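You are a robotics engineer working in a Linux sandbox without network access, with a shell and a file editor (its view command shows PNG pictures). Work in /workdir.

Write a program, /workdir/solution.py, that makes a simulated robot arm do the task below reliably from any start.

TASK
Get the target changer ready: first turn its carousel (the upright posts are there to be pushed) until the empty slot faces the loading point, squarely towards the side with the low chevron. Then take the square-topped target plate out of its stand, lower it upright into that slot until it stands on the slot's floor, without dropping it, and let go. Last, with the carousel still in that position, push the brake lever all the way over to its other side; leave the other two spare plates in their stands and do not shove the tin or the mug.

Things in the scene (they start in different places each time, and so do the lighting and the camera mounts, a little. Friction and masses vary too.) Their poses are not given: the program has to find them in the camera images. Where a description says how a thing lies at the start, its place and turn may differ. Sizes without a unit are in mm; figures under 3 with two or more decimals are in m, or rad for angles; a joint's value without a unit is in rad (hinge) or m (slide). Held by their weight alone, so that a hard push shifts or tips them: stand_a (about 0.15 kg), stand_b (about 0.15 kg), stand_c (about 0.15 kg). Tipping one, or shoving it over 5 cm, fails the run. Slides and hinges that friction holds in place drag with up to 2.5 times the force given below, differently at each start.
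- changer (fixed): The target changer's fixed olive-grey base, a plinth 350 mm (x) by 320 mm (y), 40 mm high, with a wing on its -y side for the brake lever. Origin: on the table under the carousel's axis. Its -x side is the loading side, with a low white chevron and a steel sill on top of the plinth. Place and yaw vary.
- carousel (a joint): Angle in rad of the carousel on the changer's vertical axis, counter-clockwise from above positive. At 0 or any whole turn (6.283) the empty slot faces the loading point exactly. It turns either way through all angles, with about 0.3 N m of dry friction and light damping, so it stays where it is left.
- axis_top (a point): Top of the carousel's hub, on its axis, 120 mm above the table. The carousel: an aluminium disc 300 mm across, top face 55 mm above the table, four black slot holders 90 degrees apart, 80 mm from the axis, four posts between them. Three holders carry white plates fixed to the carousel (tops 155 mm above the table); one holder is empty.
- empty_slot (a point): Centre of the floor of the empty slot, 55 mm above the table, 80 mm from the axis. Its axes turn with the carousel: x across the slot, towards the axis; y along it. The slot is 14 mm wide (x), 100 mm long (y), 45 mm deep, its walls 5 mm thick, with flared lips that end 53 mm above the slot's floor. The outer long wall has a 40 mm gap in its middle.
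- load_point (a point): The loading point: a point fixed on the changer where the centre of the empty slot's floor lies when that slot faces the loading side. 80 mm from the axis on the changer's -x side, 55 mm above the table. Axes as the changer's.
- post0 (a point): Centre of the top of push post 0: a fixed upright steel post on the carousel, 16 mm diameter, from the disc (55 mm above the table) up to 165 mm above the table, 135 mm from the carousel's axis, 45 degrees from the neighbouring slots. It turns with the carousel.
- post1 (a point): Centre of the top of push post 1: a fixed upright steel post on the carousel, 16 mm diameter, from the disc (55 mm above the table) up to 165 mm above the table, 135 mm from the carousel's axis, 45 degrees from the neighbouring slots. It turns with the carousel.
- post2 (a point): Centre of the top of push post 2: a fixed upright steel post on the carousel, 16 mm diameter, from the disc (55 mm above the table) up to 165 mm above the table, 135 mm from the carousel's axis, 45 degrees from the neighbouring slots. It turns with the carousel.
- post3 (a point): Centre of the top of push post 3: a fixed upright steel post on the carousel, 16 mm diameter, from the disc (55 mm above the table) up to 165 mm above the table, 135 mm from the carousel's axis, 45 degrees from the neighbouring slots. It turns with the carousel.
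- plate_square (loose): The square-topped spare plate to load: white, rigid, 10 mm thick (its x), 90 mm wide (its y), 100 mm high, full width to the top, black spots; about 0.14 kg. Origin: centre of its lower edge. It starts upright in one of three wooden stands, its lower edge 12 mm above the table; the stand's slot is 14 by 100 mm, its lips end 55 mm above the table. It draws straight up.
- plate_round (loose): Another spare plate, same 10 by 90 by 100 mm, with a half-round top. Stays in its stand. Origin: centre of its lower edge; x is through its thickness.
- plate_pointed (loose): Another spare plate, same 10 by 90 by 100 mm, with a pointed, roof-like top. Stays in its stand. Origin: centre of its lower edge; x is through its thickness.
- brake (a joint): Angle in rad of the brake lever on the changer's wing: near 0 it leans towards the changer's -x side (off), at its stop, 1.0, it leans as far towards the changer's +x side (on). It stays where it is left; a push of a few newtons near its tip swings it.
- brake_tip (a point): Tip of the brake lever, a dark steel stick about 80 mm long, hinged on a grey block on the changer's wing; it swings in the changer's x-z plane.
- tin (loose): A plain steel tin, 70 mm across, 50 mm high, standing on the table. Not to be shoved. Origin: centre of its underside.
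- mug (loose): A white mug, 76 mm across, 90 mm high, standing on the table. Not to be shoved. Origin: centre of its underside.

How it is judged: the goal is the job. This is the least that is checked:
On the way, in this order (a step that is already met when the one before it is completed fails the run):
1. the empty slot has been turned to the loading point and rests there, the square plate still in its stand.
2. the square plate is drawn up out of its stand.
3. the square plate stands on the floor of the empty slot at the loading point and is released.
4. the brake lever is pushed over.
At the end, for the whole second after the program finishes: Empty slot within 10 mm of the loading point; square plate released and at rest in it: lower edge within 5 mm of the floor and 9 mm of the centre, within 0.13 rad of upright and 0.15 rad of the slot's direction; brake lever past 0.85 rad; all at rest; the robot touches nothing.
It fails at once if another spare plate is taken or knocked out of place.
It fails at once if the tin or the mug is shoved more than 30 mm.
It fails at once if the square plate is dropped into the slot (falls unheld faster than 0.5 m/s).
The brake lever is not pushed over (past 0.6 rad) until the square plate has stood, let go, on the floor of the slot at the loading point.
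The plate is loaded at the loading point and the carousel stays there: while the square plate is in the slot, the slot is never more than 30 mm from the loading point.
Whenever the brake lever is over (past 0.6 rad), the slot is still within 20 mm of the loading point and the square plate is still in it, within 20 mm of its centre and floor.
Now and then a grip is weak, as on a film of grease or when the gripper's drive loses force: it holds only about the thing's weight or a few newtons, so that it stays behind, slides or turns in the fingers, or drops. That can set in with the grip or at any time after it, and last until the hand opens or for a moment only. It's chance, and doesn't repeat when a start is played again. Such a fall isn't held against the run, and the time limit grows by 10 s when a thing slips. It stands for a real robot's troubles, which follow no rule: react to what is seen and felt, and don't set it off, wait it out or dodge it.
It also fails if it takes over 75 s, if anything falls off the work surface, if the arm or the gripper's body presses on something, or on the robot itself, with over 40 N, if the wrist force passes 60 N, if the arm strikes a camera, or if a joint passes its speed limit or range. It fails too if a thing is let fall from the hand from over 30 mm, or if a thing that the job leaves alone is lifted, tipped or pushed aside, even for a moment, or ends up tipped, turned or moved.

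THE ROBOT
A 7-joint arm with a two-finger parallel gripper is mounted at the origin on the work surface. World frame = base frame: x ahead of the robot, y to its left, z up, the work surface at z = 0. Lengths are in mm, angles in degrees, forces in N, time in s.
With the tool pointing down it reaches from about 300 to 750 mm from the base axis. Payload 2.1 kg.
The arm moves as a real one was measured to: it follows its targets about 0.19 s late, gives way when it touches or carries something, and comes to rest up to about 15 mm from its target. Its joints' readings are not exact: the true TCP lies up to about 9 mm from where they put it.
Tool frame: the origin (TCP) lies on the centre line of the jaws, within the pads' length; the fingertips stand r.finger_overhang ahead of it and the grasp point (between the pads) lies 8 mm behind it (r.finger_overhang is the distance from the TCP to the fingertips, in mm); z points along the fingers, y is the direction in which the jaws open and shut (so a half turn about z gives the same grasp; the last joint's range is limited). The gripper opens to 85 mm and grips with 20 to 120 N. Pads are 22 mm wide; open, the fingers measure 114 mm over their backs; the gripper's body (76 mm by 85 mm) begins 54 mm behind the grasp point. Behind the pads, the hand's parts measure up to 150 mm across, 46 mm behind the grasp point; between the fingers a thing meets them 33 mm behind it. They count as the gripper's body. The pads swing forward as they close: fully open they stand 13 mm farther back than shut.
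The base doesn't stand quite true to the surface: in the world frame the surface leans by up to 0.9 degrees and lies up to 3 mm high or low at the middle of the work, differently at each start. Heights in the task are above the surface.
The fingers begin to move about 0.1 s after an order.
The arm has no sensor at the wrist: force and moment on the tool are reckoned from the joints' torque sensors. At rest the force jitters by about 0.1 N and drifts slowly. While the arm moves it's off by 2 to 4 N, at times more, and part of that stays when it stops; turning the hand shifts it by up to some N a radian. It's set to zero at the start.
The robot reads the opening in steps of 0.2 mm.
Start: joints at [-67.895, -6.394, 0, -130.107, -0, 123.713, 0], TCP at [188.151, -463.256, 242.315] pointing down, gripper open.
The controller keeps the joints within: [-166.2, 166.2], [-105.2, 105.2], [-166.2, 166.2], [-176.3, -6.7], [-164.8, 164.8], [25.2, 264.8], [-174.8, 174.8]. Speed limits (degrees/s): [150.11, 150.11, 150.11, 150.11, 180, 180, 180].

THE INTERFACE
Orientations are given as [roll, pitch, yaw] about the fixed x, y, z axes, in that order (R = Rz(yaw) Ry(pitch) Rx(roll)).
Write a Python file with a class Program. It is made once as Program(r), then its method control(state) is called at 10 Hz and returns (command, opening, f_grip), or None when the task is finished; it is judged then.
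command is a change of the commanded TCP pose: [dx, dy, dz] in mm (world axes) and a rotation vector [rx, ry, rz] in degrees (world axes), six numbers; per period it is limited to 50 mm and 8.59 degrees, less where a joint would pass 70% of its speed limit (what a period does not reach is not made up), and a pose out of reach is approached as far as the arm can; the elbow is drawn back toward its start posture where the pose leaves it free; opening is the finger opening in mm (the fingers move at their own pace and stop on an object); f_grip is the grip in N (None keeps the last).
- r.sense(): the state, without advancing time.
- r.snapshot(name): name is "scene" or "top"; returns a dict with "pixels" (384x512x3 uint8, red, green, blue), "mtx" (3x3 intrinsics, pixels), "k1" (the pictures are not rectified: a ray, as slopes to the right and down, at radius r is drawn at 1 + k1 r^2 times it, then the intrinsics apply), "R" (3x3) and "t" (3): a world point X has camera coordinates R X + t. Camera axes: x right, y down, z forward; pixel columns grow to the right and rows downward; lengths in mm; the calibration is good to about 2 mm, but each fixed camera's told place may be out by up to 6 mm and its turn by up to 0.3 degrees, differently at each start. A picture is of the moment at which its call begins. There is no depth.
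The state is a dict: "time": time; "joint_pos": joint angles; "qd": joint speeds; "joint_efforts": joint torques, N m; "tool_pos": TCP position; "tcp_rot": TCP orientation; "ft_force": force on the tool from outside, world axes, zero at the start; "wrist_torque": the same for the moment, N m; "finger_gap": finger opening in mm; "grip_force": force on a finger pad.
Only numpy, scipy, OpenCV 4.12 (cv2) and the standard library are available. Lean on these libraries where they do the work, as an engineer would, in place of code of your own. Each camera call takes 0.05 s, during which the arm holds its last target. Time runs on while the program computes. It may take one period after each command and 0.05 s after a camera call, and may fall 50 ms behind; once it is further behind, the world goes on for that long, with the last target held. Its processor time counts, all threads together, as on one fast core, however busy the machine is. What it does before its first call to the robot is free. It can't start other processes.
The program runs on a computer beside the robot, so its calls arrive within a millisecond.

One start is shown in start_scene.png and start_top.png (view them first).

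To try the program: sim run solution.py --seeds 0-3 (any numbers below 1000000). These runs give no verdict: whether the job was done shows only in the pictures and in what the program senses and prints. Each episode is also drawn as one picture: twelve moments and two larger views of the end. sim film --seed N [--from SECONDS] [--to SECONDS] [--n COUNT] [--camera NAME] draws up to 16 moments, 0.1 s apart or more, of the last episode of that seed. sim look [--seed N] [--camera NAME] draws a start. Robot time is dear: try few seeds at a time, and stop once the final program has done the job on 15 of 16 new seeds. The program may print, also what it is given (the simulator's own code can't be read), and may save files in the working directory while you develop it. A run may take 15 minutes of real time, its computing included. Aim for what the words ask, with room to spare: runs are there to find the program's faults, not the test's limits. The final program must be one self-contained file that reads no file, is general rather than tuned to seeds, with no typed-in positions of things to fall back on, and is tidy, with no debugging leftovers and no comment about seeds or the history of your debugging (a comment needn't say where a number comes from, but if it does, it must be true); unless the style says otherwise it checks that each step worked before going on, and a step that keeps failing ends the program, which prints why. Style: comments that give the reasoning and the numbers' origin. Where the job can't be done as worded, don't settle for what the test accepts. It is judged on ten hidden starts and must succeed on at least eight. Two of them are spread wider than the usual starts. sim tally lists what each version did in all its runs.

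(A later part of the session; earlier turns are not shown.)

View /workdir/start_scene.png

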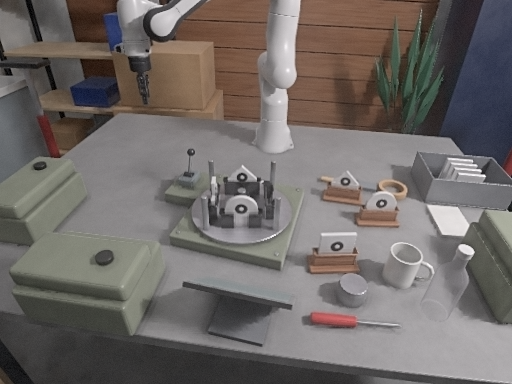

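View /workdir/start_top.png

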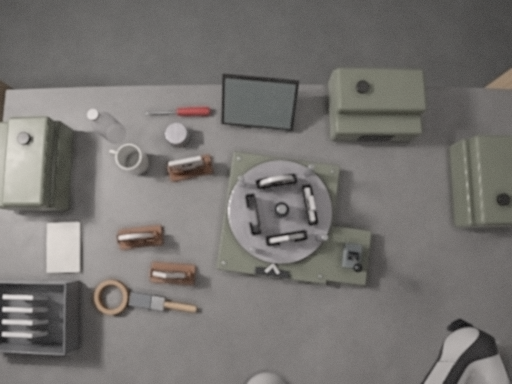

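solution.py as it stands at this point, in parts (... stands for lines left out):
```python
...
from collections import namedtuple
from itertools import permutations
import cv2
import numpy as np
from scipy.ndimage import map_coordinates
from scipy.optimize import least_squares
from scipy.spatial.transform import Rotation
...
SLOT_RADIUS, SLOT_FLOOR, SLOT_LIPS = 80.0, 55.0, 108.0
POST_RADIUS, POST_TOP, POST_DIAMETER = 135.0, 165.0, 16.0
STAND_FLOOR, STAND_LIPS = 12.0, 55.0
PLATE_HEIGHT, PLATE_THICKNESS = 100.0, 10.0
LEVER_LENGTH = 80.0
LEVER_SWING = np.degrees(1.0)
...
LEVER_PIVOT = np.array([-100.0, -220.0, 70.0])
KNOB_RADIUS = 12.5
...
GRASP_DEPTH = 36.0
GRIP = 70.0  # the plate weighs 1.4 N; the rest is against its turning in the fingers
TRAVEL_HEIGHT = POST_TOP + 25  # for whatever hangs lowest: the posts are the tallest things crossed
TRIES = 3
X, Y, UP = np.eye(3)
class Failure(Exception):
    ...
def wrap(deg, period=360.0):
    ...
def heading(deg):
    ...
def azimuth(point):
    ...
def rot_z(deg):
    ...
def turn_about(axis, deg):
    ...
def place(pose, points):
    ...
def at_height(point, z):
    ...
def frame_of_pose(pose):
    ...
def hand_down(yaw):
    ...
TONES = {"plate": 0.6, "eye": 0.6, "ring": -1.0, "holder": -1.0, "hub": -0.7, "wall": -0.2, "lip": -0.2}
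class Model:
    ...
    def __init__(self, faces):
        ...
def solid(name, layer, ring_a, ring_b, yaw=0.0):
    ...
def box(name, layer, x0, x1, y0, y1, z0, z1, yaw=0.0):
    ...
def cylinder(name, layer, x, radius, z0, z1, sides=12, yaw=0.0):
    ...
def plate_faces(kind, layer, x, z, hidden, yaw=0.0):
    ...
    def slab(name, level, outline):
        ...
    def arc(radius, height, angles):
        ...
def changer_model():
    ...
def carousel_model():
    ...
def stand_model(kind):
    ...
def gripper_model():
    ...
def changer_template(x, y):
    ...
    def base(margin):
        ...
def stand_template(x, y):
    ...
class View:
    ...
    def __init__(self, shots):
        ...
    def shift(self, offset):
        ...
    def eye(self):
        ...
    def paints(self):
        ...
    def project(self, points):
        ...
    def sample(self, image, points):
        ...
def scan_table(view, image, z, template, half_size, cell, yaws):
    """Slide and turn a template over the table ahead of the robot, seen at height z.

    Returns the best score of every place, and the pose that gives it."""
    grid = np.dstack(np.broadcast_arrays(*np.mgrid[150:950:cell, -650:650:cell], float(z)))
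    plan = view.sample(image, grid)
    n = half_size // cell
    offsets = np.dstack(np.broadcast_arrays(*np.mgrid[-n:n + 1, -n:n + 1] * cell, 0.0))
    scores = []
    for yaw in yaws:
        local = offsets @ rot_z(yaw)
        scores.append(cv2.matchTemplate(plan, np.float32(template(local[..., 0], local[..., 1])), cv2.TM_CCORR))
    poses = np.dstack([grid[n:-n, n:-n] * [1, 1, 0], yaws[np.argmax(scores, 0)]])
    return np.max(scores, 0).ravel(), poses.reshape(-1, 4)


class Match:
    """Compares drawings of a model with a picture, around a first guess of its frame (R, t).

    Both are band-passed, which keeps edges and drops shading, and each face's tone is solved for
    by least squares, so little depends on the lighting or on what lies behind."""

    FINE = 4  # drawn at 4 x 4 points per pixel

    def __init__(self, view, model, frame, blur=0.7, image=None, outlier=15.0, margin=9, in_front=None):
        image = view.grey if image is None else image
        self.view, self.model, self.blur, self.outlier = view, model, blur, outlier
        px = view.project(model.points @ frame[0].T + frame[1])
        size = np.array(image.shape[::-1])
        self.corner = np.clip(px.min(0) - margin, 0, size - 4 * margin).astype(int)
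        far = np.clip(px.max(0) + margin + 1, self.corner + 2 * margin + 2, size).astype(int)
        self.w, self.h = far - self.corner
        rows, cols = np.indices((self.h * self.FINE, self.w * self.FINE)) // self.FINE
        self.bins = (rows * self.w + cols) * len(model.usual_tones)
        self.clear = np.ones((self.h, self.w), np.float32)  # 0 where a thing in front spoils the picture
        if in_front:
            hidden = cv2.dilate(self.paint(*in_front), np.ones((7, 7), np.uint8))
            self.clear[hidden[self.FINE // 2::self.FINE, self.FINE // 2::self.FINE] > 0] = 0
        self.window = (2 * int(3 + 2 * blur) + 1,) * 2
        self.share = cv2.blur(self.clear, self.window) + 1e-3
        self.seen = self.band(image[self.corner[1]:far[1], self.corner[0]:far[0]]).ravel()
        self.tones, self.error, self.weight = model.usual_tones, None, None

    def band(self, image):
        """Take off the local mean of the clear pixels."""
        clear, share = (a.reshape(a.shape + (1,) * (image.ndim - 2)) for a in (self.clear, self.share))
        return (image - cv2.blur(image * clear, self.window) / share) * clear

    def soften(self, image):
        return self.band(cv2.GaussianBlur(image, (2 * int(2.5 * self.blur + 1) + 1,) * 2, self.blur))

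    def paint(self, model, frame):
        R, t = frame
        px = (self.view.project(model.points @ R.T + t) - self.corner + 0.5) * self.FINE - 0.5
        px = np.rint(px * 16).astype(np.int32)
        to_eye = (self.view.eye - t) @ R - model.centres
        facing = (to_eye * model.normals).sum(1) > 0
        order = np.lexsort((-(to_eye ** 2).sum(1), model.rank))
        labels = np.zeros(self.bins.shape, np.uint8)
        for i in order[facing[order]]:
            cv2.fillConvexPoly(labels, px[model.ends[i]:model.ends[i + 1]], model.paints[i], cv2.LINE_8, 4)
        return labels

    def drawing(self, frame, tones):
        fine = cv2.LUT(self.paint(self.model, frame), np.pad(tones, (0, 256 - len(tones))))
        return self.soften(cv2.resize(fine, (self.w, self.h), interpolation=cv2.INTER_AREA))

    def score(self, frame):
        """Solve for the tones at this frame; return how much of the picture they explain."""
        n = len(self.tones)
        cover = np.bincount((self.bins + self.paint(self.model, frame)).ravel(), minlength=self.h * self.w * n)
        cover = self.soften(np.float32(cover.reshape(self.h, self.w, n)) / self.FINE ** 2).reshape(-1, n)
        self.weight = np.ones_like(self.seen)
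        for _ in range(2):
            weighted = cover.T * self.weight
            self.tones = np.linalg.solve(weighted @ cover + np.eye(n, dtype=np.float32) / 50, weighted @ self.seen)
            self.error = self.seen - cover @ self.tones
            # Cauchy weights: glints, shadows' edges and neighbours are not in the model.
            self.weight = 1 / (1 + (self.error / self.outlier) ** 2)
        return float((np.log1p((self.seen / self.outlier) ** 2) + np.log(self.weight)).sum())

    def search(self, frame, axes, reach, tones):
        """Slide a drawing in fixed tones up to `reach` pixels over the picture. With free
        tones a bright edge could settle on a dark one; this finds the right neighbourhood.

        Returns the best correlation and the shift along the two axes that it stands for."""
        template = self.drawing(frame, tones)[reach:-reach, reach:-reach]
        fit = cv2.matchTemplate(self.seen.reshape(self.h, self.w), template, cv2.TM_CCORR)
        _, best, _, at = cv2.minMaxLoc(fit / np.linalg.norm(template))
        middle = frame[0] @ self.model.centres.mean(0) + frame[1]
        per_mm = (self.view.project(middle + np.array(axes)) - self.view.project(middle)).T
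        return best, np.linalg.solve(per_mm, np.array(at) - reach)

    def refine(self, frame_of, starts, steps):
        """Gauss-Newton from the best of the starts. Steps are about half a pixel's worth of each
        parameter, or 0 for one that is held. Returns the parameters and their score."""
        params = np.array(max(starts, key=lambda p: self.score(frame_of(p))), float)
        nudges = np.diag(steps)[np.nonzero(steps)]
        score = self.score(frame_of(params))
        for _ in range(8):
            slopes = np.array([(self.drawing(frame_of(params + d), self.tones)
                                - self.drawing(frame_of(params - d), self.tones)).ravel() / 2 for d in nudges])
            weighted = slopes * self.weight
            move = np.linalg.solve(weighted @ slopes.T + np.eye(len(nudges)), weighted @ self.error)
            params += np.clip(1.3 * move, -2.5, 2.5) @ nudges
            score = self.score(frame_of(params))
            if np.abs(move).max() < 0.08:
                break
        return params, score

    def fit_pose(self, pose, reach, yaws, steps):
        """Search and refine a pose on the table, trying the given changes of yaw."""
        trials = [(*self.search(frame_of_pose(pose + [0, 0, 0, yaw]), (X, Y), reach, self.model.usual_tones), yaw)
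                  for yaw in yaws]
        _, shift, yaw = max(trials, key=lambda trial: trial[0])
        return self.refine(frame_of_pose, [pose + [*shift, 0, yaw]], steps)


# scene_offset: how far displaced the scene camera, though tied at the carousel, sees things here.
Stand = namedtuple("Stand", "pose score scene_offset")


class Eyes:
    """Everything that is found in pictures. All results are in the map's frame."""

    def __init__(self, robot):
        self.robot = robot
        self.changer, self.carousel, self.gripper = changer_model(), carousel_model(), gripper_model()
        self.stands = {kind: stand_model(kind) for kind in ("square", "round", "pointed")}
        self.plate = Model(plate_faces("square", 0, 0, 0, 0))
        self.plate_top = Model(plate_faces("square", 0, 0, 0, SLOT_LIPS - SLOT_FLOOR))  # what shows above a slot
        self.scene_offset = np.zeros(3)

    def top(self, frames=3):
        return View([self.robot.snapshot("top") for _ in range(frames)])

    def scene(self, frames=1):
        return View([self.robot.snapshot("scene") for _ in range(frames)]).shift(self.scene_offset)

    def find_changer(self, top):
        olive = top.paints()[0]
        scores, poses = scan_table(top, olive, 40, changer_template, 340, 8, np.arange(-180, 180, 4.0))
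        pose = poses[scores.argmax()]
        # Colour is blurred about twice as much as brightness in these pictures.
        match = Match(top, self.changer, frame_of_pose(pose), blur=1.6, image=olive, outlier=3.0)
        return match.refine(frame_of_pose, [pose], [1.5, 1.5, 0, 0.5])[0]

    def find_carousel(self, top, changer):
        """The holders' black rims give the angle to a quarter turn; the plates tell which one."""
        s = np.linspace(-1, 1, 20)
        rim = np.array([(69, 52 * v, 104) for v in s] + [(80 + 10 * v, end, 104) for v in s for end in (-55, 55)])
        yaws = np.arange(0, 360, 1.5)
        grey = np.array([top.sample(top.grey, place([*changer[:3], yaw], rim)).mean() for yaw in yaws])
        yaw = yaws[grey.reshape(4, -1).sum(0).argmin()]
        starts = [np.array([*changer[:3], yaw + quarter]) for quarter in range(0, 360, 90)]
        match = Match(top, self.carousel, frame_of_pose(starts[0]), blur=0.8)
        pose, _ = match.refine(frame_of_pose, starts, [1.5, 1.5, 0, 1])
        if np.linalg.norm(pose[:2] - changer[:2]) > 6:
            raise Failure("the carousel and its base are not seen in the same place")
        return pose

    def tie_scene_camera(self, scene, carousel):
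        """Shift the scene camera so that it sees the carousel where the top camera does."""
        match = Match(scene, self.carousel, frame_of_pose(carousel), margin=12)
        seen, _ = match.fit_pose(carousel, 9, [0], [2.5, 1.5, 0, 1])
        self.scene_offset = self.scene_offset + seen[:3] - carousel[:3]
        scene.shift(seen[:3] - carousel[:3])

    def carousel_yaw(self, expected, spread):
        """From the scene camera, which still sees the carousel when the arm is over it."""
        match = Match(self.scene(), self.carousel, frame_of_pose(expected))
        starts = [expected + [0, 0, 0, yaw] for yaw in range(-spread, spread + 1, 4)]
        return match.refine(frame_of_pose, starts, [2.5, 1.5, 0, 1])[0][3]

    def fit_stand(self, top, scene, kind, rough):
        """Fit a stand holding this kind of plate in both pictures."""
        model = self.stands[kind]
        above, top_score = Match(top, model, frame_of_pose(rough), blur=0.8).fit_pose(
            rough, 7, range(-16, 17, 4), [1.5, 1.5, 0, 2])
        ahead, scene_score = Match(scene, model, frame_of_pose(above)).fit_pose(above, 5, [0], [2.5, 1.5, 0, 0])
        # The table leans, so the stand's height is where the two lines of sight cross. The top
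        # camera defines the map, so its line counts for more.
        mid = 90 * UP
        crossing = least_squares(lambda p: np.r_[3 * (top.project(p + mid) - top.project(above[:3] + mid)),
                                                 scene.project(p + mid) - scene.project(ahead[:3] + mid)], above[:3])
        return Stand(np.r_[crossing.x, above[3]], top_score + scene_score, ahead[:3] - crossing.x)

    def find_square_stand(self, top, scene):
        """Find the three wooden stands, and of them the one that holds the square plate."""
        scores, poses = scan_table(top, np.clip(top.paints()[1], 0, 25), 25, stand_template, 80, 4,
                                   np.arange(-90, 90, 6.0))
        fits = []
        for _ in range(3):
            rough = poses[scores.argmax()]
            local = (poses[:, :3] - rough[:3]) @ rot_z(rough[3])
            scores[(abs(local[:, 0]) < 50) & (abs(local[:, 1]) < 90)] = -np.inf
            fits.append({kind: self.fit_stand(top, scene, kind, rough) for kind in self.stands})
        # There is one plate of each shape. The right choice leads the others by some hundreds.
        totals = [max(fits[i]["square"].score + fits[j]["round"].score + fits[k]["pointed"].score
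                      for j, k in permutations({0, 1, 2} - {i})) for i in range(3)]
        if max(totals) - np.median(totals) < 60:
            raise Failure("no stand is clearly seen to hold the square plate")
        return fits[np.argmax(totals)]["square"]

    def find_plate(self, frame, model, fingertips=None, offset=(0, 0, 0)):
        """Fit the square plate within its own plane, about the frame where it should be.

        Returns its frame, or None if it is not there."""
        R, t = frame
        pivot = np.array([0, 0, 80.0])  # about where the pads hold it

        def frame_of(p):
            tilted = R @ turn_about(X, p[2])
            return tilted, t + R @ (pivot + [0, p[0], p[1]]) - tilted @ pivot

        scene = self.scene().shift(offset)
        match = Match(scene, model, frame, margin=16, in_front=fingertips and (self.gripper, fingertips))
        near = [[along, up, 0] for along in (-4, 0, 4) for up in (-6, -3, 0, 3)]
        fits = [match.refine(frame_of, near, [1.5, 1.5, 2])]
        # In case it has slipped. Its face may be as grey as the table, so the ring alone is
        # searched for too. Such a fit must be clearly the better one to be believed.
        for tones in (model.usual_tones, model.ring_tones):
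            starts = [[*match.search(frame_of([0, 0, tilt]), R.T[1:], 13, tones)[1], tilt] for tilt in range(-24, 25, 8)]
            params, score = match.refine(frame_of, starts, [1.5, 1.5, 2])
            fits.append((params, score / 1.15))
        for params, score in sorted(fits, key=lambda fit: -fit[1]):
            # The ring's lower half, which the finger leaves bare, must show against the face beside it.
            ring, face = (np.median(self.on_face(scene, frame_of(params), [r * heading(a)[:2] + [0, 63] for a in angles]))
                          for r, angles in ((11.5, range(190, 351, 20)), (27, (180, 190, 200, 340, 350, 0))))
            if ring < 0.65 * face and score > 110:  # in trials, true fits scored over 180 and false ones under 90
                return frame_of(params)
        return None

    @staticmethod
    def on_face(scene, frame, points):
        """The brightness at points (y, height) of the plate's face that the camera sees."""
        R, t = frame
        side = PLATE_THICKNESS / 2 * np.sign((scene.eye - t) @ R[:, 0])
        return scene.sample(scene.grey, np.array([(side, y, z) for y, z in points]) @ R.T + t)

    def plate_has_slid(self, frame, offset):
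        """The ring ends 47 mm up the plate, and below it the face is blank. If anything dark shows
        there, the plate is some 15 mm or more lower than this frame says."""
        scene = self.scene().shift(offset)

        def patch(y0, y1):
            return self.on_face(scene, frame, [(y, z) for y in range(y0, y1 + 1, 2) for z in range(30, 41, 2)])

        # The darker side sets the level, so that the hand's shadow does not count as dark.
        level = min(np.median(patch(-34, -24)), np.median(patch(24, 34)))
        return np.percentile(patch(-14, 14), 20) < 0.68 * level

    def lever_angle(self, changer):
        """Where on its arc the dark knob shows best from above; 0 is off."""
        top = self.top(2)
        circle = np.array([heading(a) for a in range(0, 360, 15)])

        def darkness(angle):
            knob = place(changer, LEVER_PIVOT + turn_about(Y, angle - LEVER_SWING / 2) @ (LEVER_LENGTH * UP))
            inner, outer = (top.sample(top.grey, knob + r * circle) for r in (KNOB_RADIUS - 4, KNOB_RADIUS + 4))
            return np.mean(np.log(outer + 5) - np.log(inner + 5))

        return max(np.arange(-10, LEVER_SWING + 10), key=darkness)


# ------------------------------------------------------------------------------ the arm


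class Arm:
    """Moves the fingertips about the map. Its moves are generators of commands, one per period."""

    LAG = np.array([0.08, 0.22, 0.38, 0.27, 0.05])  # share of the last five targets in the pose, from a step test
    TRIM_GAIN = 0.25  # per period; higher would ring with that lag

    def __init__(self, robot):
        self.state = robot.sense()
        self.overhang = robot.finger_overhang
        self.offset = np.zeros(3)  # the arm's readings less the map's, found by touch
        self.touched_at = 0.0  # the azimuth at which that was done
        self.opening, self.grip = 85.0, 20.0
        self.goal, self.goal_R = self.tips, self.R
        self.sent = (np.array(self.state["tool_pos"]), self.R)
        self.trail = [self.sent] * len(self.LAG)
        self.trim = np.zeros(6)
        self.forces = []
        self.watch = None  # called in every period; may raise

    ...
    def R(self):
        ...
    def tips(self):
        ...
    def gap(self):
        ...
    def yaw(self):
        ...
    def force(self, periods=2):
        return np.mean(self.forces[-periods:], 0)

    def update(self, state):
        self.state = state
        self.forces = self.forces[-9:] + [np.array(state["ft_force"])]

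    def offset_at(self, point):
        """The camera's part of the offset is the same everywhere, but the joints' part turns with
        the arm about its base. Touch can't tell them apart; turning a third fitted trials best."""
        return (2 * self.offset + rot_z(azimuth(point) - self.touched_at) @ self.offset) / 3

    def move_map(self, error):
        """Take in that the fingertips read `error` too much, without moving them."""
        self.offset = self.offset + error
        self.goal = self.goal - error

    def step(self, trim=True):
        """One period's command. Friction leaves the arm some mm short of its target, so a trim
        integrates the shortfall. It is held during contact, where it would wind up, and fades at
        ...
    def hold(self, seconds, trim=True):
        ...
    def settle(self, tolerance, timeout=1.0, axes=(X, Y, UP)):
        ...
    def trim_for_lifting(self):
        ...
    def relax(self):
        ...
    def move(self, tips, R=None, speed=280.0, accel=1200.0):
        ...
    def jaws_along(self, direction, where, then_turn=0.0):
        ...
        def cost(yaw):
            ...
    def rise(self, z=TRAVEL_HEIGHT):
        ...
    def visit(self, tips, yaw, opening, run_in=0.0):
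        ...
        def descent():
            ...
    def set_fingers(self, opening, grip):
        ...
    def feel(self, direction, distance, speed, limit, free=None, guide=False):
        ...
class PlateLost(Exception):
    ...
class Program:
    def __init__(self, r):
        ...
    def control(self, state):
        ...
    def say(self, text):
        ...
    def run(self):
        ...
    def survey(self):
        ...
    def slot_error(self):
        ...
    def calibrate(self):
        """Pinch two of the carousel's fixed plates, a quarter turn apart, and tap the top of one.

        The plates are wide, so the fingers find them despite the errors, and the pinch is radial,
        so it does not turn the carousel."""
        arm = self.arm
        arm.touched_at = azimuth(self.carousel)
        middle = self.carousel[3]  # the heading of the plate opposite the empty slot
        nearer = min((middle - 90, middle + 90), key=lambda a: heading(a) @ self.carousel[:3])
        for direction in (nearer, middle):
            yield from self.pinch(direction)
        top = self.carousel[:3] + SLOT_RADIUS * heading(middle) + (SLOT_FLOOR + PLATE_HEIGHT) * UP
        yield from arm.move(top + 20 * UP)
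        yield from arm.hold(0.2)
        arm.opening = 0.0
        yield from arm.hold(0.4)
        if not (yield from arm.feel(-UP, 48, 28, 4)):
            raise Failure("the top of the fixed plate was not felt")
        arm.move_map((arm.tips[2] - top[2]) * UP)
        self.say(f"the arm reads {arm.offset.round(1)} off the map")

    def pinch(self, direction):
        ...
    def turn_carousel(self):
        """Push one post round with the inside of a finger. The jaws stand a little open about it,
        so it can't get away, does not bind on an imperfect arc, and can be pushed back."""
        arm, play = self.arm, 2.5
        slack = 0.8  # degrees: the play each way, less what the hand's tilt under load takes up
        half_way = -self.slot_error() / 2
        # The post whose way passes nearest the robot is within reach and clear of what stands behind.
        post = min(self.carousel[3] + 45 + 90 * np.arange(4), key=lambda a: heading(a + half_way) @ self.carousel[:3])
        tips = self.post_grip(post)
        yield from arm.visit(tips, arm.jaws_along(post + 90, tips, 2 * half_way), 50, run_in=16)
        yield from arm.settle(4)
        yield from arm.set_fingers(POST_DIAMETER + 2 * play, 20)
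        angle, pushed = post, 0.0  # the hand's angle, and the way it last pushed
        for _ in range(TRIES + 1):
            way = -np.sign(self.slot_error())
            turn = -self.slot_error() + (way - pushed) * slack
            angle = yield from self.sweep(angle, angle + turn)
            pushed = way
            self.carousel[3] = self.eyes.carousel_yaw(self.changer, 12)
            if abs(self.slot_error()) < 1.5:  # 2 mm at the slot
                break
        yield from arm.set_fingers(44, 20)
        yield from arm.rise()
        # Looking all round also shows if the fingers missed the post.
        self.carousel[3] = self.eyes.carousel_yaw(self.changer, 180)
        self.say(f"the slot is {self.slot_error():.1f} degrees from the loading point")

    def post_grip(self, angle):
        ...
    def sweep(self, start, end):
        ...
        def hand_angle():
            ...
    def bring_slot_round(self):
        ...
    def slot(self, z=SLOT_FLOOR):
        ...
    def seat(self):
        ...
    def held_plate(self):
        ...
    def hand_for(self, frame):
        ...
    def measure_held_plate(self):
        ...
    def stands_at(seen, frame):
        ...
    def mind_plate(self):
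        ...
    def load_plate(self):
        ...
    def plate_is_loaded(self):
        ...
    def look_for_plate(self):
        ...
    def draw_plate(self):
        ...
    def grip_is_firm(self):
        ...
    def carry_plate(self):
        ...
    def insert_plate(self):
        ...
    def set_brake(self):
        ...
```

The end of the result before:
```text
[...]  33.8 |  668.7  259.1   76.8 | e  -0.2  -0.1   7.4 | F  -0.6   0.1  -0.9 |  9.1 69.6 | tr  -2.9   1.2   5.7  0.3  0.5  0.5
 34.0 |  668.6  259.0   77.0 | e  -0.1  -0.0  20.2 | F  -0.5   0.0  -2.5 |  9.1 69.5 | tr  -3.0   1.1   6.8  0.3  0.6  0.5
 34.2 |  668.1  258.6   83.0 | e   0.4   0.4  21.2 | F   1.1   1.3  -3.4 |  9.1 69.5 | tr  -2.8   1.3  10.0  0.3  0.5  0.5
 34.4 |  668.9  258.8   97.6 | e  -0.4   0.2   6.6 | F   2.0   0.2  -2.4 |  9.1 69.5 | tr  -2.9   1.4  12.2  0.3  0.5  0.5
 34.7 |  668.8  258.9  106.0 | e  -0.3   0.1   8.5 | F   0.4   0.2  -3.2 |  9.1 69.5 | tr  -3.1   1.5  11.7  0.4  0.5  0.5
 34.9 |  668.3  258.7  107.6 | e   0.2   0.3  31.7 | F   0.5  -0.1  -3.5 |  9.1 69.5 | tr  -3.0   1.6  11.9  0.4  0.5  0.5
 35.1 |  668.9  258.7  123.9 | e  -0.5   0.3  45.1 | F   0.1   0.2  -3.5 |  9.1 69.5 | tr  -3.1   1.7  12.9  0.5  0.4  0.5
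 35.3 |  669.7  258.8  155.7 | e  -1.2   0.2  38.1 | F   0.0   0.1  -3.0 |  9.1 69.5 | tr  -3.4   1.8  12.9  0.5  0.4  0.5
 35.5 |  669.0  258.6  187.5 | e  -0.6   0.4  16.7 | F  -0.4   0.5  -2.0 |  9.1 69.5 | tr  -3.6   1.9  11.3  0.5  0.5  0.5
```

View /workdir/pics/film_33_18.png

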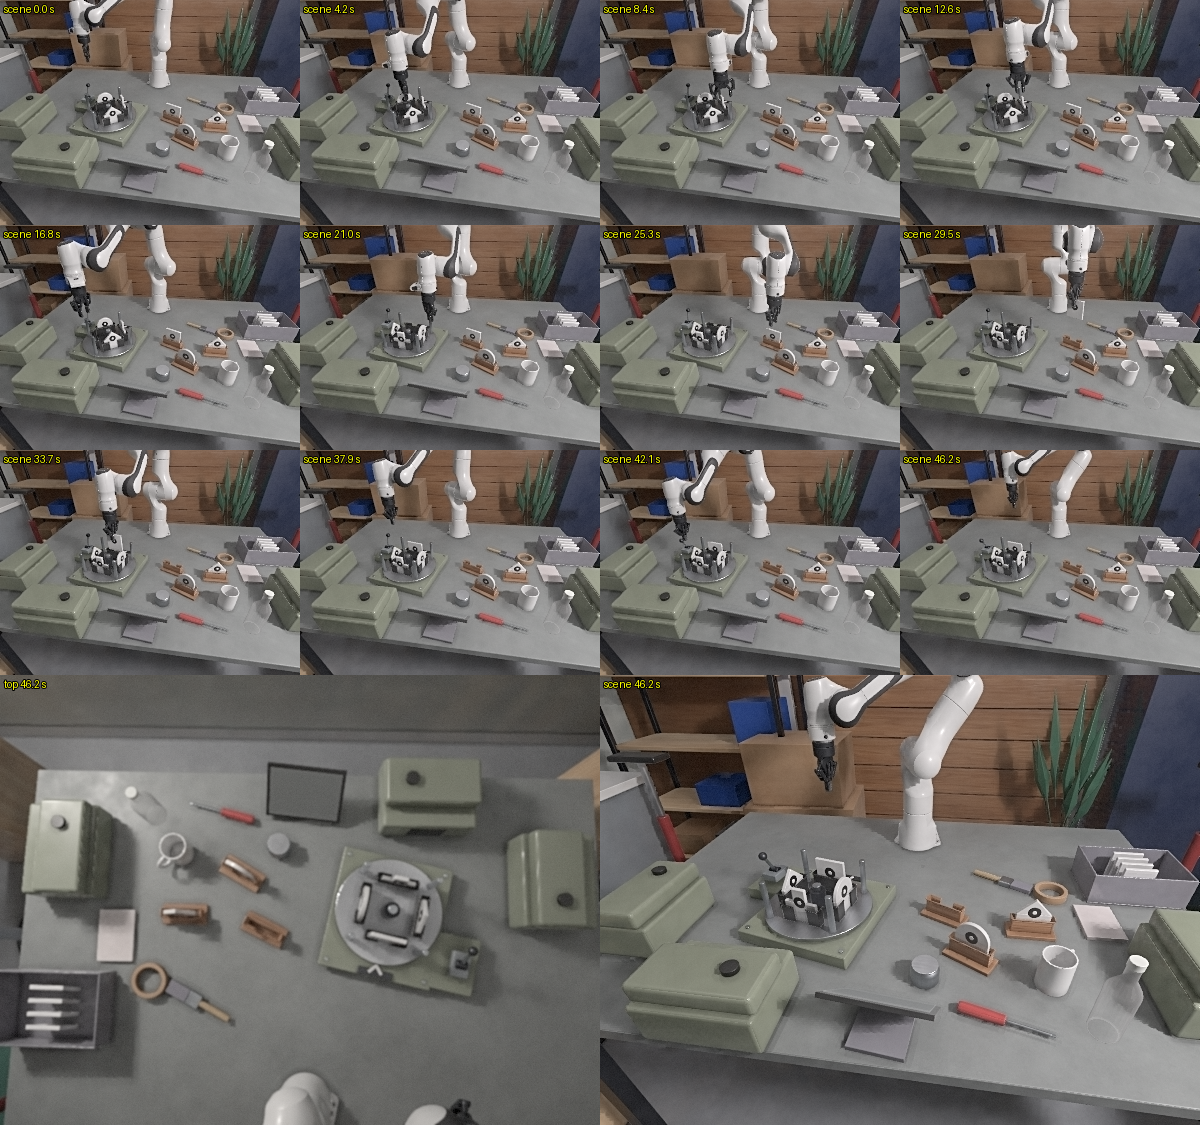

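```bash
cd /workdir; python3 - <<'E'
s=open('solution.py').read()
def rep(a,b,n=1):
    global s
    assert s.count(a)>=1,a
    s=s.replace(a,b)
a=s.index("    def offset_at"); b=s.index("    def move_map")
s=s[:a]+'''    def offset_at(self, point):
        """The arm's readings less the map's at a point. Of the offset found by touch, the camera's
        part is the same everywhere, while the joints' part turns with the arm about its base. Touch
        can't tell the two apart; the camera's stated errors are the larger, so a third is turned."""
        turned = rot_z(azimuth(point) - self.touched_at) @ self.offset
        return rot_z(self.BASE_ERROR) @ point - point + (2 * self.offset + turned) / 3

'''+s[b:]
rep("# per period; higher would ring with that lag\n","# per period; low enough not to ring with that lag\n    BASE_ERROR = -0.8  # degrees about the base by which the arm read off the map, on average, in touch trials\n")
rep("# the arm's readings less the map's, found by touch","# what the arm reads off the map beyond BASE_ERROR, found by touch")
rep("{arm.offset.round(1)}","{arm.offset_at(top).round(1)}")
rep('''        # Looking all round also shows if the fingers missed the post.
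        self.carousel[3] = self.eyes.carousel_yaw(self.changer, 180)''','''        # Searching as far back as the start also shows if the fingers missed the post.
        self.carousel[3] = self.eyes.carousel_yaw(self.changer, 4 * round(abs(half_way) / 2) + 12)''')
open('solution.py','w').write(s)
E
cat solution.py dbg_tail.py > dev.py; for k in 1 9 14 16; do sim run dev.py --seeds $k | grep -v -E "drawn|run$|printed"; done
```

```bash
cd /workdir; sed -n '/^class Arm/,$p' solution.py; awk 'length>120' solution.py
```

```text
seed 1: ran (43.13 s, 1.43 s of it while the program computed)
  peaks (forces smoothed over 0.04 s; joint_speed as a share of its limit): {'wrist_N': 15.62, 'joint_speed': 0.51}
      0.0 s  changer at [ 545.1 -166.5    0.    -2.8], slot -97.2 degrees from the loading point, square plate at [587.2 236.4   1.9   0.4]
     11.8 s  the arm reads [  3.1 -16.1  -0.6] off the map
     18.7 s  the slot is -0.3 degrees from the loading point
     32.4 s  the plate has stopped -0.2 mm above the slot's floor
     33.5 s  the plate stands in the slot
     41.2 s  brake lever at 0.98 rad
     41.2 s  done; the slot is -0.4 degrees from the loading point
    DBG top slot err 0.0
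    DBG stand moved (across, along) [0.9 0.1]
    DBG stand moved (across, along) [1.1 0.1]
    DBG tag 5451
seed 9: ran (42.4 s, 0.9 s of it while the program computed)
  peaks (forces smoothed over 0.04 s; joint_speed as a share of its limit): {'wrist_N': 16.83, 'joint_speed': 0.49}
      0.0 s  changer at [ 564.1 -143.7    0.     5.2], slot -94.8 degrees from the loading point, square plate at [574.9 243.6   1.3  -8.3]
     11.9 s  the arm reads [-7.1 -9.5 -0.4] off the map
     18.6 s  the slot is 0.0 degrees from the loading point
     31.9 s  the plate has stopped 0.9 mm above the slot's floor
     33.0 s  the plate stands in the slot
     40.6 s  brake lever at 0.98 rad
     40.6 s  done; the slot is 0.1 degrees from the loading point
    DBG top slot err -0.3
    DBG stand moved (across, along) [ 0.8 -0.1]
    DBG stand moved (across, along) [ 0.6 -0.3]
    DBG tag 5641
seed 14: ran (46.74 s, 0.94 s of it while the program computed)
  peaks (forces smoothed over 0.04 s; joint_speed as a share of its limit): {'wrist_N': 14.17, 'joint_speed': 0.49}
      0.0 s  changer at [ 530.8 -130.3    0.    -3.2], slot 141.1 degrees from the loading point, square plate at [668.5 259.    1.2   7.2]
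     11.6 s  the arm reads [  2.9 -10.   -1.1] off the map
     22.2 s  the slot is -0.3 degrees from the loading point
     36.3 s  the plate has stopped -0.5 mm above the slot's floor
     37.4 s  the plate stands in the slot
     44.9 s  brake lever at 0.99 rad
     44.9 s  done; the slot is -0.3 degrees from the loading point
    DBG top slot err -0.1
    DBG stand moved (across, along) [-0.7  0.2]
    DBG stand moved (across, along) [-0.6  0.3]
    DBG tag 5308
seed 16: ran (43.41 s, 1.01 s of it while the program computed)
  peaks (forces smoothed over 0.04 s; joint_speed as a share of its limit): {'wrist_N': 12.58, 'joint_speed': 0.45}
      0.0 s  changer at [ 538.  -194.1    0.     1.1], slot -51.6 degrees from the loading point, square plate at [509.8 283.3  -0.4  16. ]
     11.6 s  the arm reads [ 2.1 -1.9  3.3] off the map
     19.2 s  the slot is 0.2 degrees from the loading point
     33.0 s  the plate has stopped 0.4 mm above the slot's floor
     34.1 s  the plate stands in the slot
     41.6 s  brake lever at 0.99 rad
     41.6 s  done; the slot is 0.1 degrees from the loading point
    DBG top slot err 0.4
    DBG stand moved (across, along) [-0.2  0. ]
    DBG stand moved (across, along) [-0.2  0.1]
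    DBG tag 5380
```

```text
class Arm:
    """Moves the fingertips about the map. Its moves are generators of commands, one per period."""

    LAG = np.array([0.08, 0.22, 0.38, 0.27, 0.05])  # share of the last five targets in the pose, from a step test
    TRIM_GAIN = 0.25  # per period; low enough not to ring with that lag
    BASE_ERROR = -0.8  # degrees about the base by which the arm read off the map, on average, in touch trials

    def __init__(self, robot):
        self.state = robot.sense()
        self.overhang = robot.finger_overhang
        self.offset = np.zeros(3)  # what the arm reads off the map beyond BASE_ERROR, found by touch
        self.touched_at = 0.0  # the azimuth at which that was done
        self.opening, self.grip = 85.0, 20.0
        self.goal, self.goal_R = self.tips, self.R
        self.sent = (np.array(self.state["tool_pos"]), self.R)
        self.trail = [self.sent] * len(self.LAG)
        self.trim = np.zeros(6)
        self.forces = []
        self.watch = None  # called in every period; may raise

    @property
    def R(self):
        return Rotation.from_euler("xyz", self.state["tcp_rot"], degrees=True).as_matrix()

    @property
    def tips(self):
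        read = self.state["tool_pos"] + self.overhang * self.R[:, 2]
        return read - self.offset_at(read)

    @property
    def gap(self):
        return self.state["finger_gap"]

    @property
    def yaw(self):
        return azimuth(self.goal_R[:, 0])

    def force(self, periods=2):
        return np.mean(self.forces[-periods:], 0)

    def update(self, state):
        self.state = state
        self.forces = self.forces[-9:] + [np.array(state["ft_force"])]

    def offset_at(self, point):
        """The arm's readings less the map's at a point. Of the offset found by touch, the camera's
        part is the same everywhere, while the joints' part turns with the arm about its base. Touch
        can't tell the two apart; the camera's stated errors are the larger, so a third is turned."""
        turned = rot_z(azimuth(point) - self.touched_at) @ self.offset
        return rot_z(self.BASE_ERROR) @ point - point + (2 * self.offset + turned) / 3

    def move_map(self, error):
        """Take in that the fingertips read `error` too much, without moving them."""
        self.offset = self.offset + error
        self.goal = self.goal - error

    def step(self, trim=True):
        """One period's command. Friction leaves the arm some mm short of its target, so a trim
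        integrates the shortfall. It is held during contact, where it would wind up, and fades at
        speed, where the shortfall is inertia's."""
        if self.watch:
            self.watch()
        if trim:
            R = self.R
            short = self.LAG @ [p for p, _ in self.trail] - self.state["tool_pos"]
            twist = self.LAG @ Rotation.from_matrix([Q @ R.T for _, Q in self.trail]).as_rotvec(degrees=True)
            speed = np.linalg.norm(self.trail[-1][0] - self.trail[0][0]) / 0.4
            limit = np.array([15, 15, 15, 3, 3, 3])
            self.trim += self.TRIM_GAIN / (1 + (speed / 150) ** 2) * np.r_[short, twist]
            self.trim = np.clip(self.trim, -limit, limit)
        tcp = self.goal + self.offset_at(self.goal) - self.overhang * self.goal_R[:, 2]
        self.trail = self.trail[1:] + [(tcp, self.goal_R)]
        p, R = tcp + self.trim[:3], turn_about(self.trim[3:], 1) @ self.goal_R
        shift, turn = p - self.sent[0], Rotation.from_matrix(R @ self.sent[1].T).as_rotvec(degrees=True)
        # Kept within a period's limits (50 mm, 8.59 degrees), so that all that is sent takes effect.
        shift, turn = shift / max(1, np.linalg.norm(shift) / 49), turn / max(1, np.linalg.norm(turn) / 8.5)
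        self.sent = (self.sent[0] + shift, turn_about(turn, 1) @ self.sent[1])
        return np.r_[shift, turn], self.opening, self.grip

    def hold(self, seconds, trim=True):
        for _ in range(round(10 * seconds)):
            yield self.step(trim)

    def settle(self, tolerance, timeout=1.0, axes=(X, Y, UP)):
        for _ in range(round(10 * timeout)):
            if np.linalg.norm(np.array(axes) @ (self.tips - self.goal)) < tolerance:
                return
            yield self.step()

    def trim_for_lifting(self):
        """From lowering to lifting, the joints' friction reverses and would carry the hand outward.
        This is the change that the trim was seen to make by itself, made at once."""
        outward = azimuth(self.goal)
        self.trim += np.r_[-6 * heading(outward) + 5 * UP, 1.5 * heading(outward + 90)]

    def relax(self):
        """Stop pressing: make the present place the target."""
        self.goal = self.tips
        self.trim[:3] = 0
        self.trail = [(np.array(self.state["tool_pos"]), self.goal_R)] * len(self.LAG)

    def move(self, tips, R=None, speed=280.0, accel=1200.0):
        """A smooth straight move. Its peak rates are 1.5 times the mean, so 54 degrees/s keeps the
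        turn under the limit of 8.59 degrees a period."""
        start, start_R = self.goal, self.goal_R
        R = start_R if R is None else R
        # Yaw is measured from the way the arm points, as the last joint is, so that the hand
        # never turns the short way through that joint's stop.
        bearing = azimuth(start) + wrap(self.yaw - azimuth(start))
        spin = azimuth(tips) + wrap(azimuth(R[:, 0]) - azimuth(tips)) - bearing
        lean = Rotation.from_matrix(rot_z(-spin) @ R @ start_R.T).as_rotvec(degrees=True)
        length = np.linalg.norm(tips - start)
        seconds = max(length / speed, np.sqrt(6 * length / accel), abs(spin) / 54, np.linalg.norm(lean) / 20, 0.1)
        n = int(np.ceil(10 * seconds))
        for u in np.arange(1, n + 1) / n:
            u = u * u * (3 - 2 * u)
            self.goal, self.goal_R = start + u * (tips - start), rot_z(u * spin) @ turn_about(lean, u) @ start_R
            yield self.step()

    def jaws_along(self, direction, where, then_turn=0.0):
        """Of the two yaws that set the jaws along a heading, the nearer that the last joint allows,
        also after a further turn. The joint goes to 175 degrees; 145 leaves room for the arm to swing."""
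        def cost(yaw):
            joint = np.array([0, then_turn]) + yaw - azimuth(where)
            return max(abs(joint).max(), 145), abs(yaw - self.yaw)

        return min((azimuth(where) + wrap(direction + side - azimuth(where)) for side in (90, -90)), key=cost)

    def rise(self, z=TRAVEL_HEIGHT):
        if self.goal[2] < z - 1:
            yield from self.move(at_height(self.goal, z))

    def visit(self, tips, yaw, opening, run_in=0.0):
        """Up, over and down to a place. The last run_in mm are slow: while the joints keep sliding
        the trim converges, whereas at rest they stick."""
        yield from self.rise()
        self.opening = opening
        yield from self.move(at_height(tips, TRAVEL_HEIGHT), hand_down(yaw))
        yield from self.settle(10, 0.4)
        free = self.force(3)[2]

        def descent():
            yield from self.move(tips + run_in * UP, accel=700)
            for z in np.arange(run_in - 4, -1, -4):
                self.goal = tips + z * UP
                yield self.step()
            yield from self.hold(0.2)

        for command in descent():
            yield command
            if self.force(1)[2] - free > 12:
                self.relax()
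                yield from self.rise()
                raise Failure("the fingers met something on their way down")

    def set_fingers(self, opening, grip):
        """The fingers start 0.1 s late and then move about 14 mm a period."""
        self.opening, self.grip = opening, grip
        yield self.step(trim=False)
        for _ in range(15):
            before = self.gap
            yield self.step(trim=False)
            if abs(self.gap - before) < 0.5 or abs(self.gap - opening) < 1:
                return

    def feel(self, direction, distance, speed, limit, free=None, guide=False):
        """Advance until the force against the motion has grown by `limit`; returns whether it did.

        With guide, sideways forces above the 2.5 N or so of false readings steer the hand."""
        free = self.force(3) if free is None else free
        for _ in range(int(np.ceil(10 * distance / speed))):
            force = self.force(1) - free
            if -force @ direction > limit:
                return True
            side = force - (force @ direction) * direction
            if guide and np.linalg.norm(side) > 2.5:
                self.goal = self.goal + 1.0 * side / np.linalg.norm(side)
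            self.goal = self.goal + direction * speed / 10
            yield self.step(trim=np.linalg.norm(force) < 3)
        return False


# ------------------------------------------------------------------------------ the job


class PlateLost(Exception):
    """The fingers have closed on nothing."""


class Program:
    def __init__(self, r):
        self.eyes = Eyes(r)  # builds the models, which is free before the first call to the robot
        self.arm = Arm(r)
        self.changer = self.carousel = self.stand = None
        self.in_hand = None  # the plate's frame (R, t) in that of the fingertips
        self.job = self.run()

    def control(self, state):
        self.arm.update(state)
        try:
            return next(self.job)
        except StopIteration:
            self.say(f"done; the slot is {self.slot_error():.1f} degrees from the loading point")
        except Failure as why:
            self.say(f"stopped: {why}")
        return None

    def say(self, text):
        print(f"{self.arm.state['time']:5.1f} s  {text}")

    def run(self):
        self.survey()
        yield from self.calibrate()
        yield from self.bring_slot_round()
        yield from self.load_plate()
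        yield from self.bring_slot_round()  # only if loading has turned the carousel
        yield from self.set_brake()
        if not self.plate_is_loaded() or abs(self.slot_error()) > 4:
            raise Failure("the plate or the carousel has moved since the loading")

    def survey(self):
        top, scene = self.eyes.top(), self.eyes.scene(3)
        self.changer = self.eyes.find_changer(top)
        self.carousel = self.eyes.find_carousel(top, self.changer)
        self.changer[:2] = self.carousel[:2]  # the black holders fix the axis better than the paint does
        self.eyes.tie_scene_camera(scene, self.carousel)
        self.stand = self.eyes.find_square_stand(top, scene)
        self.say(f"changer at {self.changer.round(1)}, slot {self.slot_error():.1f} degrees from the loading point, "
                 f"square plate at {self.stand.pose.round(1)}")

    def slot_error(self):
        return wrap(self.carousel[3] - self.changer[3])

    # -------------------------------------------------------------------------- tying the arm to the map

    def calibrate(self):
        """Pinch two of the carousel's fixed plates, a quarter turn apart, and tap the top of one.

        The plates are wide, so the fingers find them despite the errors, and the pinch is radial,
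        so it does not turn the carousel."""
        arm = self.arm
        arm.touched_at = azimuth(self.carousel)
        middle = self.carousel[3]  # the heading of the plate opposite the empty slot
        nearer = min((middle - 90, middle + 90), key=lambda a: heading(a) @ self.carousel[:3])
        for direction in (nearer, middle):
            yield from self.pinch(direction)
        top = self.carousel[:3] + SLOT_RADIUS * heading(middle) + (SLOT_FLOOR + PLATE_HEIGHT) * UP
        yield from arm.move(top + 20 * UP)
        yield from arm.hold(0.2)
        arm.opening = 0.0
        yield from arm.hold(0.4)
        if not (yield from arm.feel(-UP, 48, 28, 4)):
            raise Failure("the top of the fixed plate was not felt")
        arm.move_map((arm.tips[2] - top[2]) * UP)
        self.say(f"the arm reads {arm.offset_at(top).round(1)} off the map")

    def pinch(self, direction):
        """The arm is soft, about 0.5 N/mm, so the closing jaws pull it to the plate's middle."""
        arm, normal = self.arm, heading(direction)
        spot = self.carousel[:3] + SLOT_RADIUS * normal + (SLOT_LIPS + 20) * UP
        for _ in range(TRIES):
            yield from arm.visit(spot, arm.jaws_along(direction, spot), 72)
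            yield from arm.set_fingers(0, 30)
            yield from arm.hold(0.1, trim=False)
            felt = abs(arm.gap - PLATE_THICKNESS) < 2 and arm.state["grip_force"] > 15
            if felt:
                arm.move_map(((arm.tips - spot) @ normal) * normal)
                arm.goal = spot
            yield from arm.set_fingers(40, 20)
            if felt:
                return
        raise Failure("the fingers did not close on the carousel's fixed plate")

    # -------------------------------------------------------------------------- turning the carousel

    def turn_carousel(self):
        """Push one post round with the inside of a finger. The jaws stand a little open about it,
        so it can't get away, does not bind on an imperfect arc, and can be pushed back."""
        arm, play = self.arm, 2.5
        slack = 0.8  # degrees: the play each way, less what the hand's tilt under load takes up
        half_way = -self.slot_error() / 2
        # The post whose way passes nearest the robot is within reach and clear of what stands behind.
        post = min(self.carousel[3] + 45 + 90 * np.arange(4), key=lambda a: heading(a + half_way) @ self.carousel[:3])
        tips = self.post_grip(post)
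        yield from arm.visit(tips, arm.jaws_along(post + 90, tips, 2 * half_way), 50, run_in=16)
        yield from arm.settle(4)
        yield from arm.set_fingers(POST_DIAMETER + 2 * play, 20)
        angle, pushed = post, 0.0  # the hand's angle, and the way it last pushed
        for _ in range(TRIES + 1):
            way = -np.sign(self.slot_error())
            turn = -self.slot_error() + (way - pushed) * slack
            angle = yield from self.sweep(angle, angle + turn)
            pushed = way
            self.carousel[3] = self.eyes.carousel_yaw(self.changer, 12)
            if abs(self.slot_error()) < 1.5:  # 2 mm at the slot
                break
        yield from arm.set_fingers(44, 20)
        yield from arm.rise()
        # Searching as far back as the start also shows if the fingers missed the post.
        self.carousel[3] = self.eyes.carousel_yaw(self.changer, 4 * round(abs(half_way) / 2) + 12)
        self.say(f"the slot is {self.slot_error():.1f} degrees from the loading point")

    def post_grip(self, angle):
        return self.carousel[:3] + POST_RADIUS * heading(angle) + (POST_TOP - 28) * UP

    def sweep(self, start, end):
        """Take the hand round the axis from about `start` to `end`; returns how far it got.

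        Under load the soft arm trails its target by up to 25 mm, so the target is led by the
        hand's measured angle: ever slower as that nears the end, and dropped once it is there."""
        arm, way = self.arm, np.sign(end - start)

        def hand_angle():
            return azimuth(arm.tips - self.carousel[:3])

        hand = start + wrap(hand_angle() - start)
        twist = wrap(arm.yaw - azimuth(arm.goal - self.carousel[:3]))
        target, rate, free = hand, 0.0, arm.force(3)
        speed = 0.0
        while way * (end - hand) > 0.2 + 0.05 * speed:  # it runs on for about half a period
            if np.linalg.norm(arm.force() - free) > 25 or way * (target - hand) > 30:
                arm.relax()
                raise Failure("the carousel does not turn")
            rate = min(rate + 12, np.clip(1.7 * way * (end - hand), 5, 60))
            target += way * rate / 10
            arm.goal, arm.goal_R = self.post_grip(target), hand_down(hand + way * 0.2 * rate + twist)
            # The trim is to hold the radius and the height only; the lead does the pushing.
            along = heading(hand + 90)
            arm.trim[:3] -= (arm.trim[:3] @ along) * along
            yield arm.step()
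            moved = wrap(hand_angle() - hand)
            hand, speed = hand + moved, 10 * way * moved
        arm.relax()
        yield from arm.hold(0.3, trim=False)
        return hand + way * 0.05 * speed

    def bring_slot_round(self):
        for _ in range(TRIES):
            if abs(self.slot_error()) < 3:
                return
            yield from self.turn_carousel()
        if abs(self.slot_error()) >= 3:
            raise Failure("the slot could not be brought to rest at the loading point")

    # -------------------------------------------------------------------------- loading the plate

    def slot(self, z=SLOT_FLOOR):
        """The frame of a plate standing in the empty slot, or above it at height z."""
        return rot_z(self.carousel[3]), place(self.carousel, [-SLOT_RADIUS, 0, z])

    def seat(self):
        """The frame of the plate in its stand, facing the way that is nearer to the slot's."""
        return (rot_z(self.carousel[3] + wrap(self.stand.pose[3] - self.carousel[3], 180)),
                self.stand.pose[:3] + STAND_FLOOR * UP)

    def held_plate(self):
        R, t = self.in_hand
        return self.arm.R @ R, self.arm.tips + self.arm.R @ t

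    def hand_for(self, frame):
        """Where the fingertips must be for the held plate to have this frame."""
        R = frame[0] @ self.in_hand[0].T
        return frame[1] - R @ self.in_hand[1], R

    def measure_held_plate(self):
        """Update how the plate sits in the fingers; returns its tilt."""
        arm, expected = self.arm, self.held_plate()
        across = expected[0][:, 0]
        hand = np.column_stack([across, np.cross(-arm.R[:, 2], across), -arm.R[:, 2]])
        seen = self.eyes.find_plate(expected, self.eyes.plate, (hand, arm.tips))
        if seen is None:
            self.say("the plate is felt but not made out: going by feel")
            return 0.0
        self.in_hand = arm.R.T @ seen[0], arm.R.T @ (seen[1] - arm.tips)
        return abs(np.degrees(np.arcsin(seen[0][2, 1])))

    @staticmethod
    def stands_at(seen, frame):
        """Whether a plate that was seen has this frame. Its ends have 5 mm of play in a slot."""
        if seen is None:
            return False
        _, dy, dz = frame[0].T @ (seen[1] - frame[1])
        tilt = np.degrees(np.arccos(min(seen[0][:, 2] @ frame[0][:, 2], 1.0)))
        return abs(dy) < 9 and abs(dz) < 7 and tilt < 5

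    def mind_plate(self):
        if self.arm.gap < PLATE_THICKNESS / 2:
            raise PlateLost

    def load_plate(self):
        arm = self.arm
        for _ in range(TRIES):
            try:
                yield from self.draw_plate()
                yield from self.carry_plate()
                yield from self.insert_plate()
            except PlateLost:
                self.say("the plate has slipped out of the fingers")
                arm.relax()
            arm.watch = None
            yield from arm.set_fingers(36, 20)
            yield from arm.rise(TRAVEL_HEIGHT + 10)
            yield from arm.hold(0.1)
            if self.plate_is_loaded():
                self.say("the plate stands in the slot")
                return
            yield from self.look_for_plate()
        raise Failure("the plate keeps slipping")

    def plate_is_loaded(self):
        self.carousel[3] = self.eyes.carousel_yaw(self.carousel, 12)
        return self.stands_at(self.eyes.find_plate(self.slot(), self.eyes.plate_top), self.slot())

    def look_for_plate(self):
        """Clear the top camera's view of the stands and see whether the plate is still in its own."""
        yield from self.arm.move(self.slot(TRAVEL_HEIGHT + 40)[1])
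        yield from self.arm.hold(0.3)
        self.stand = self.eyes.fit_stand(self.eyes.top(), self.eyes.scene(2), "square", self.stand.pose * [1, 1, 0, 1])
        if not self.stands_at(self.eyes.find_plate(self.seat(), self.eyes.plate_top, offset=self.stand.scene_offset),
                              self.seat()):
            raise Failure("the plate is neither in the slot nor in its stand; "
                          "lying down it is wider than the jaws open")

    def draw_plate(self):
        """Grip the plate and draw it part of the way up, where it can still only slide back. If it
        is not seen to come along, or the grip reads weak, set it down and grip afresh."""
        arm = self.arm
        R, seat = self.seat()
        tips = seat + (PLATE_HEIGHT - GRASP_DEPTH) * UP
        for attempt in range(TRIES):
            yield from arm.visit(tips, arm.jaws_along(azimuth(R[:, 0]), tips), 42, run_in=44)
            yield from arm.settle(1.2, 1.0, [R[:, 0]])
            yield from arm.set_fingers(0, GRIP)
            arm.watch = self.mind_plate
            # The jaws centre the plate across; the rest of its place in them is measured later.
            self.in_hand = arm.goal_R.T @ R, arm.goal_R.T @ (seat - at_height(tips, arm.tips[2]))
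            if self.grip_is_firm():
                arm.trim_for_lifting()
                yield from arm.move(arm.goal + 27 * UP, accel=600)
                yield from arm.hold(0.2)
                # A picture that looks wrong after every fresh grip is more likely a shadow. Then the
                # finger gap decides: it closes if the plate stays behind.
                slid = attempt < TRIES - 1 and self.eyes.plate_has_slid(self.held_plate(), self.stand.scene_offset)
                if self.grip_is_firm() and not slid:
                    return
                yield from arm.feel(-UP, 38, 45, 5)
                arm.relax()
            self.say("the grip is weak: gripping again")
            arm.watch = None
            yield from arm.set_fingers(42, 20)
        raise Failure("the gripper does not grip firmly")

    def grip_is_firm(self):
        return self.arm.state["grip_force"] > GRIP / 2

    def carry_plate(self):
        """Gently, as a plate that is weakly held slides at every jolt."""
        arm = self.arm
        clear = TRAVEL_HEIGHT + PLATE_HEIGHT - GRASP_DEPTH
        reach = np.linalg.norm(arm.goal[:2])
        if reach > 700:  # the arm can't rise that high so far out; clear the stands, then draw in
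            yield from arm.move(arm.goal + PLATE_HEIGHT * UP, accel=700)
        yield from arm.move(at_height(arm.goal * min(1, 700 / reach), clear), accel=700)
        yield from arm.move(*self.hand_for(self.slot(TRAVEL_HEIGHT)), accel=700)
        yield from arm.settle(8, 0.4)

    def insert_plate(self):
        """Measure how the plate sits in the fingers, then lower it by feel."""
        arm = self.arm
        across, hover = self.slot()[0][:, 0], SLOT_LIPS + 42
        for aside in (0, 0, 5, -5):  # should the lips stop it twice, try to either side
            # If the plate has turned in the fingers, the hand leans to right it, but once only:
            # a plate that swings freely can't be righted that way, and the slot will guide it.
            for _ in range(2):
                yield from arm.move(*self.hand_for(self.slot(hover)), accel=700)
                yield from arm.hold(0.1)
                if self.measure_held_plate() < 3:
                    break
            tips = self.slot(hover)[1] + aside * across - arm.goal_R @ self.in_hand[1]
            yield from arm.move(tips, accel=700)
            free = arm.force(4)
            # The flared lips need a firm push to steer the soft arm; the floor needs only a touch.
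            if not (yield from arm.feel(-UP, hover - SLOT_FLOOR - 22, 36, 13, free, guide=True)):
                yield from arm.feel(-UP, 44, 30, 5, guide=True)
            arm.goal = at_height(arm.goal, arm.tips[2] - 2)
            yield from arm.hold(0.1, trim=False)
            # The lips are 53 mm above the floor, so the height tells the one from the other.
            height = self.held_plate()[1][2] - SLOT_FLOOR
            self.say(f"the plate has stopped {height:.1f} mm above the slot's floor")
            if height < 9:
                return
            yield from arm.move(arm.goal + (SLOT_LIPS + 20 - self.held_plate()[1][2]) * UP, accel=700)
        raise Failure("the plate does not go into the slot")

    # -------------------------------------------------------------------------- the brake

    def set_brake(self):
        """Push the knob over with the back of a shut finger until the stop is felt."""
        arm, forward = self.arm, heading(self.changer[3])
        throw = LEVER_LENGTH * np.sin(np.radians(LEVER_SWING / 2))
        # 14 mm below the knob's centre at either end; 30 mm back leaves room for the finger.
        height = LEVER_LENGTH * np.cos(np.radians(LEVER_SWING / 2)) - 14
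        start = place(self.changer, LEVER_PIVOT + [-throw - KNOB_RADIUS - 30, 0, height])
        for _ in range(TRIES):
            yield from arm.visit(start, arm.jaws_along(self.changer[3], start), 0, run_in=16)
            yield from arm.feel(forward, 2 * throw + 70, 55, 10)
            arm.relax()
            yield from arm.move(arm.tips - 15 * forward)
            yield from arm.rise(TRAVEL_HEIGHT + 20)
            # Swinging back and aside uncovers the lever for the top camera.
            yield from arm.move(330 * heading(azimuth(start) - 30) + arm.goal[2] * UP)
            yield from arm.hold(0.3)
            angle = self.eyes.lever_angle(self.changer)
            self.say(f"brake lever at {np.radians(angle):.2f} rad")
            if np.radians(angle) > 0.9:
                return
        raise Failure("the brake lever did not stay over")
            starts = [[*match.search(frame_of([0, 0, tilt]), R.T[1:], 13, tones)[1], tilt] for tilt in range(-24, 25, 8)]
            ring, face = (np.median(self.on_face(scene, frame_of(params), [r * heading(a)[:2] + [0, 63] for a in angles]))
```

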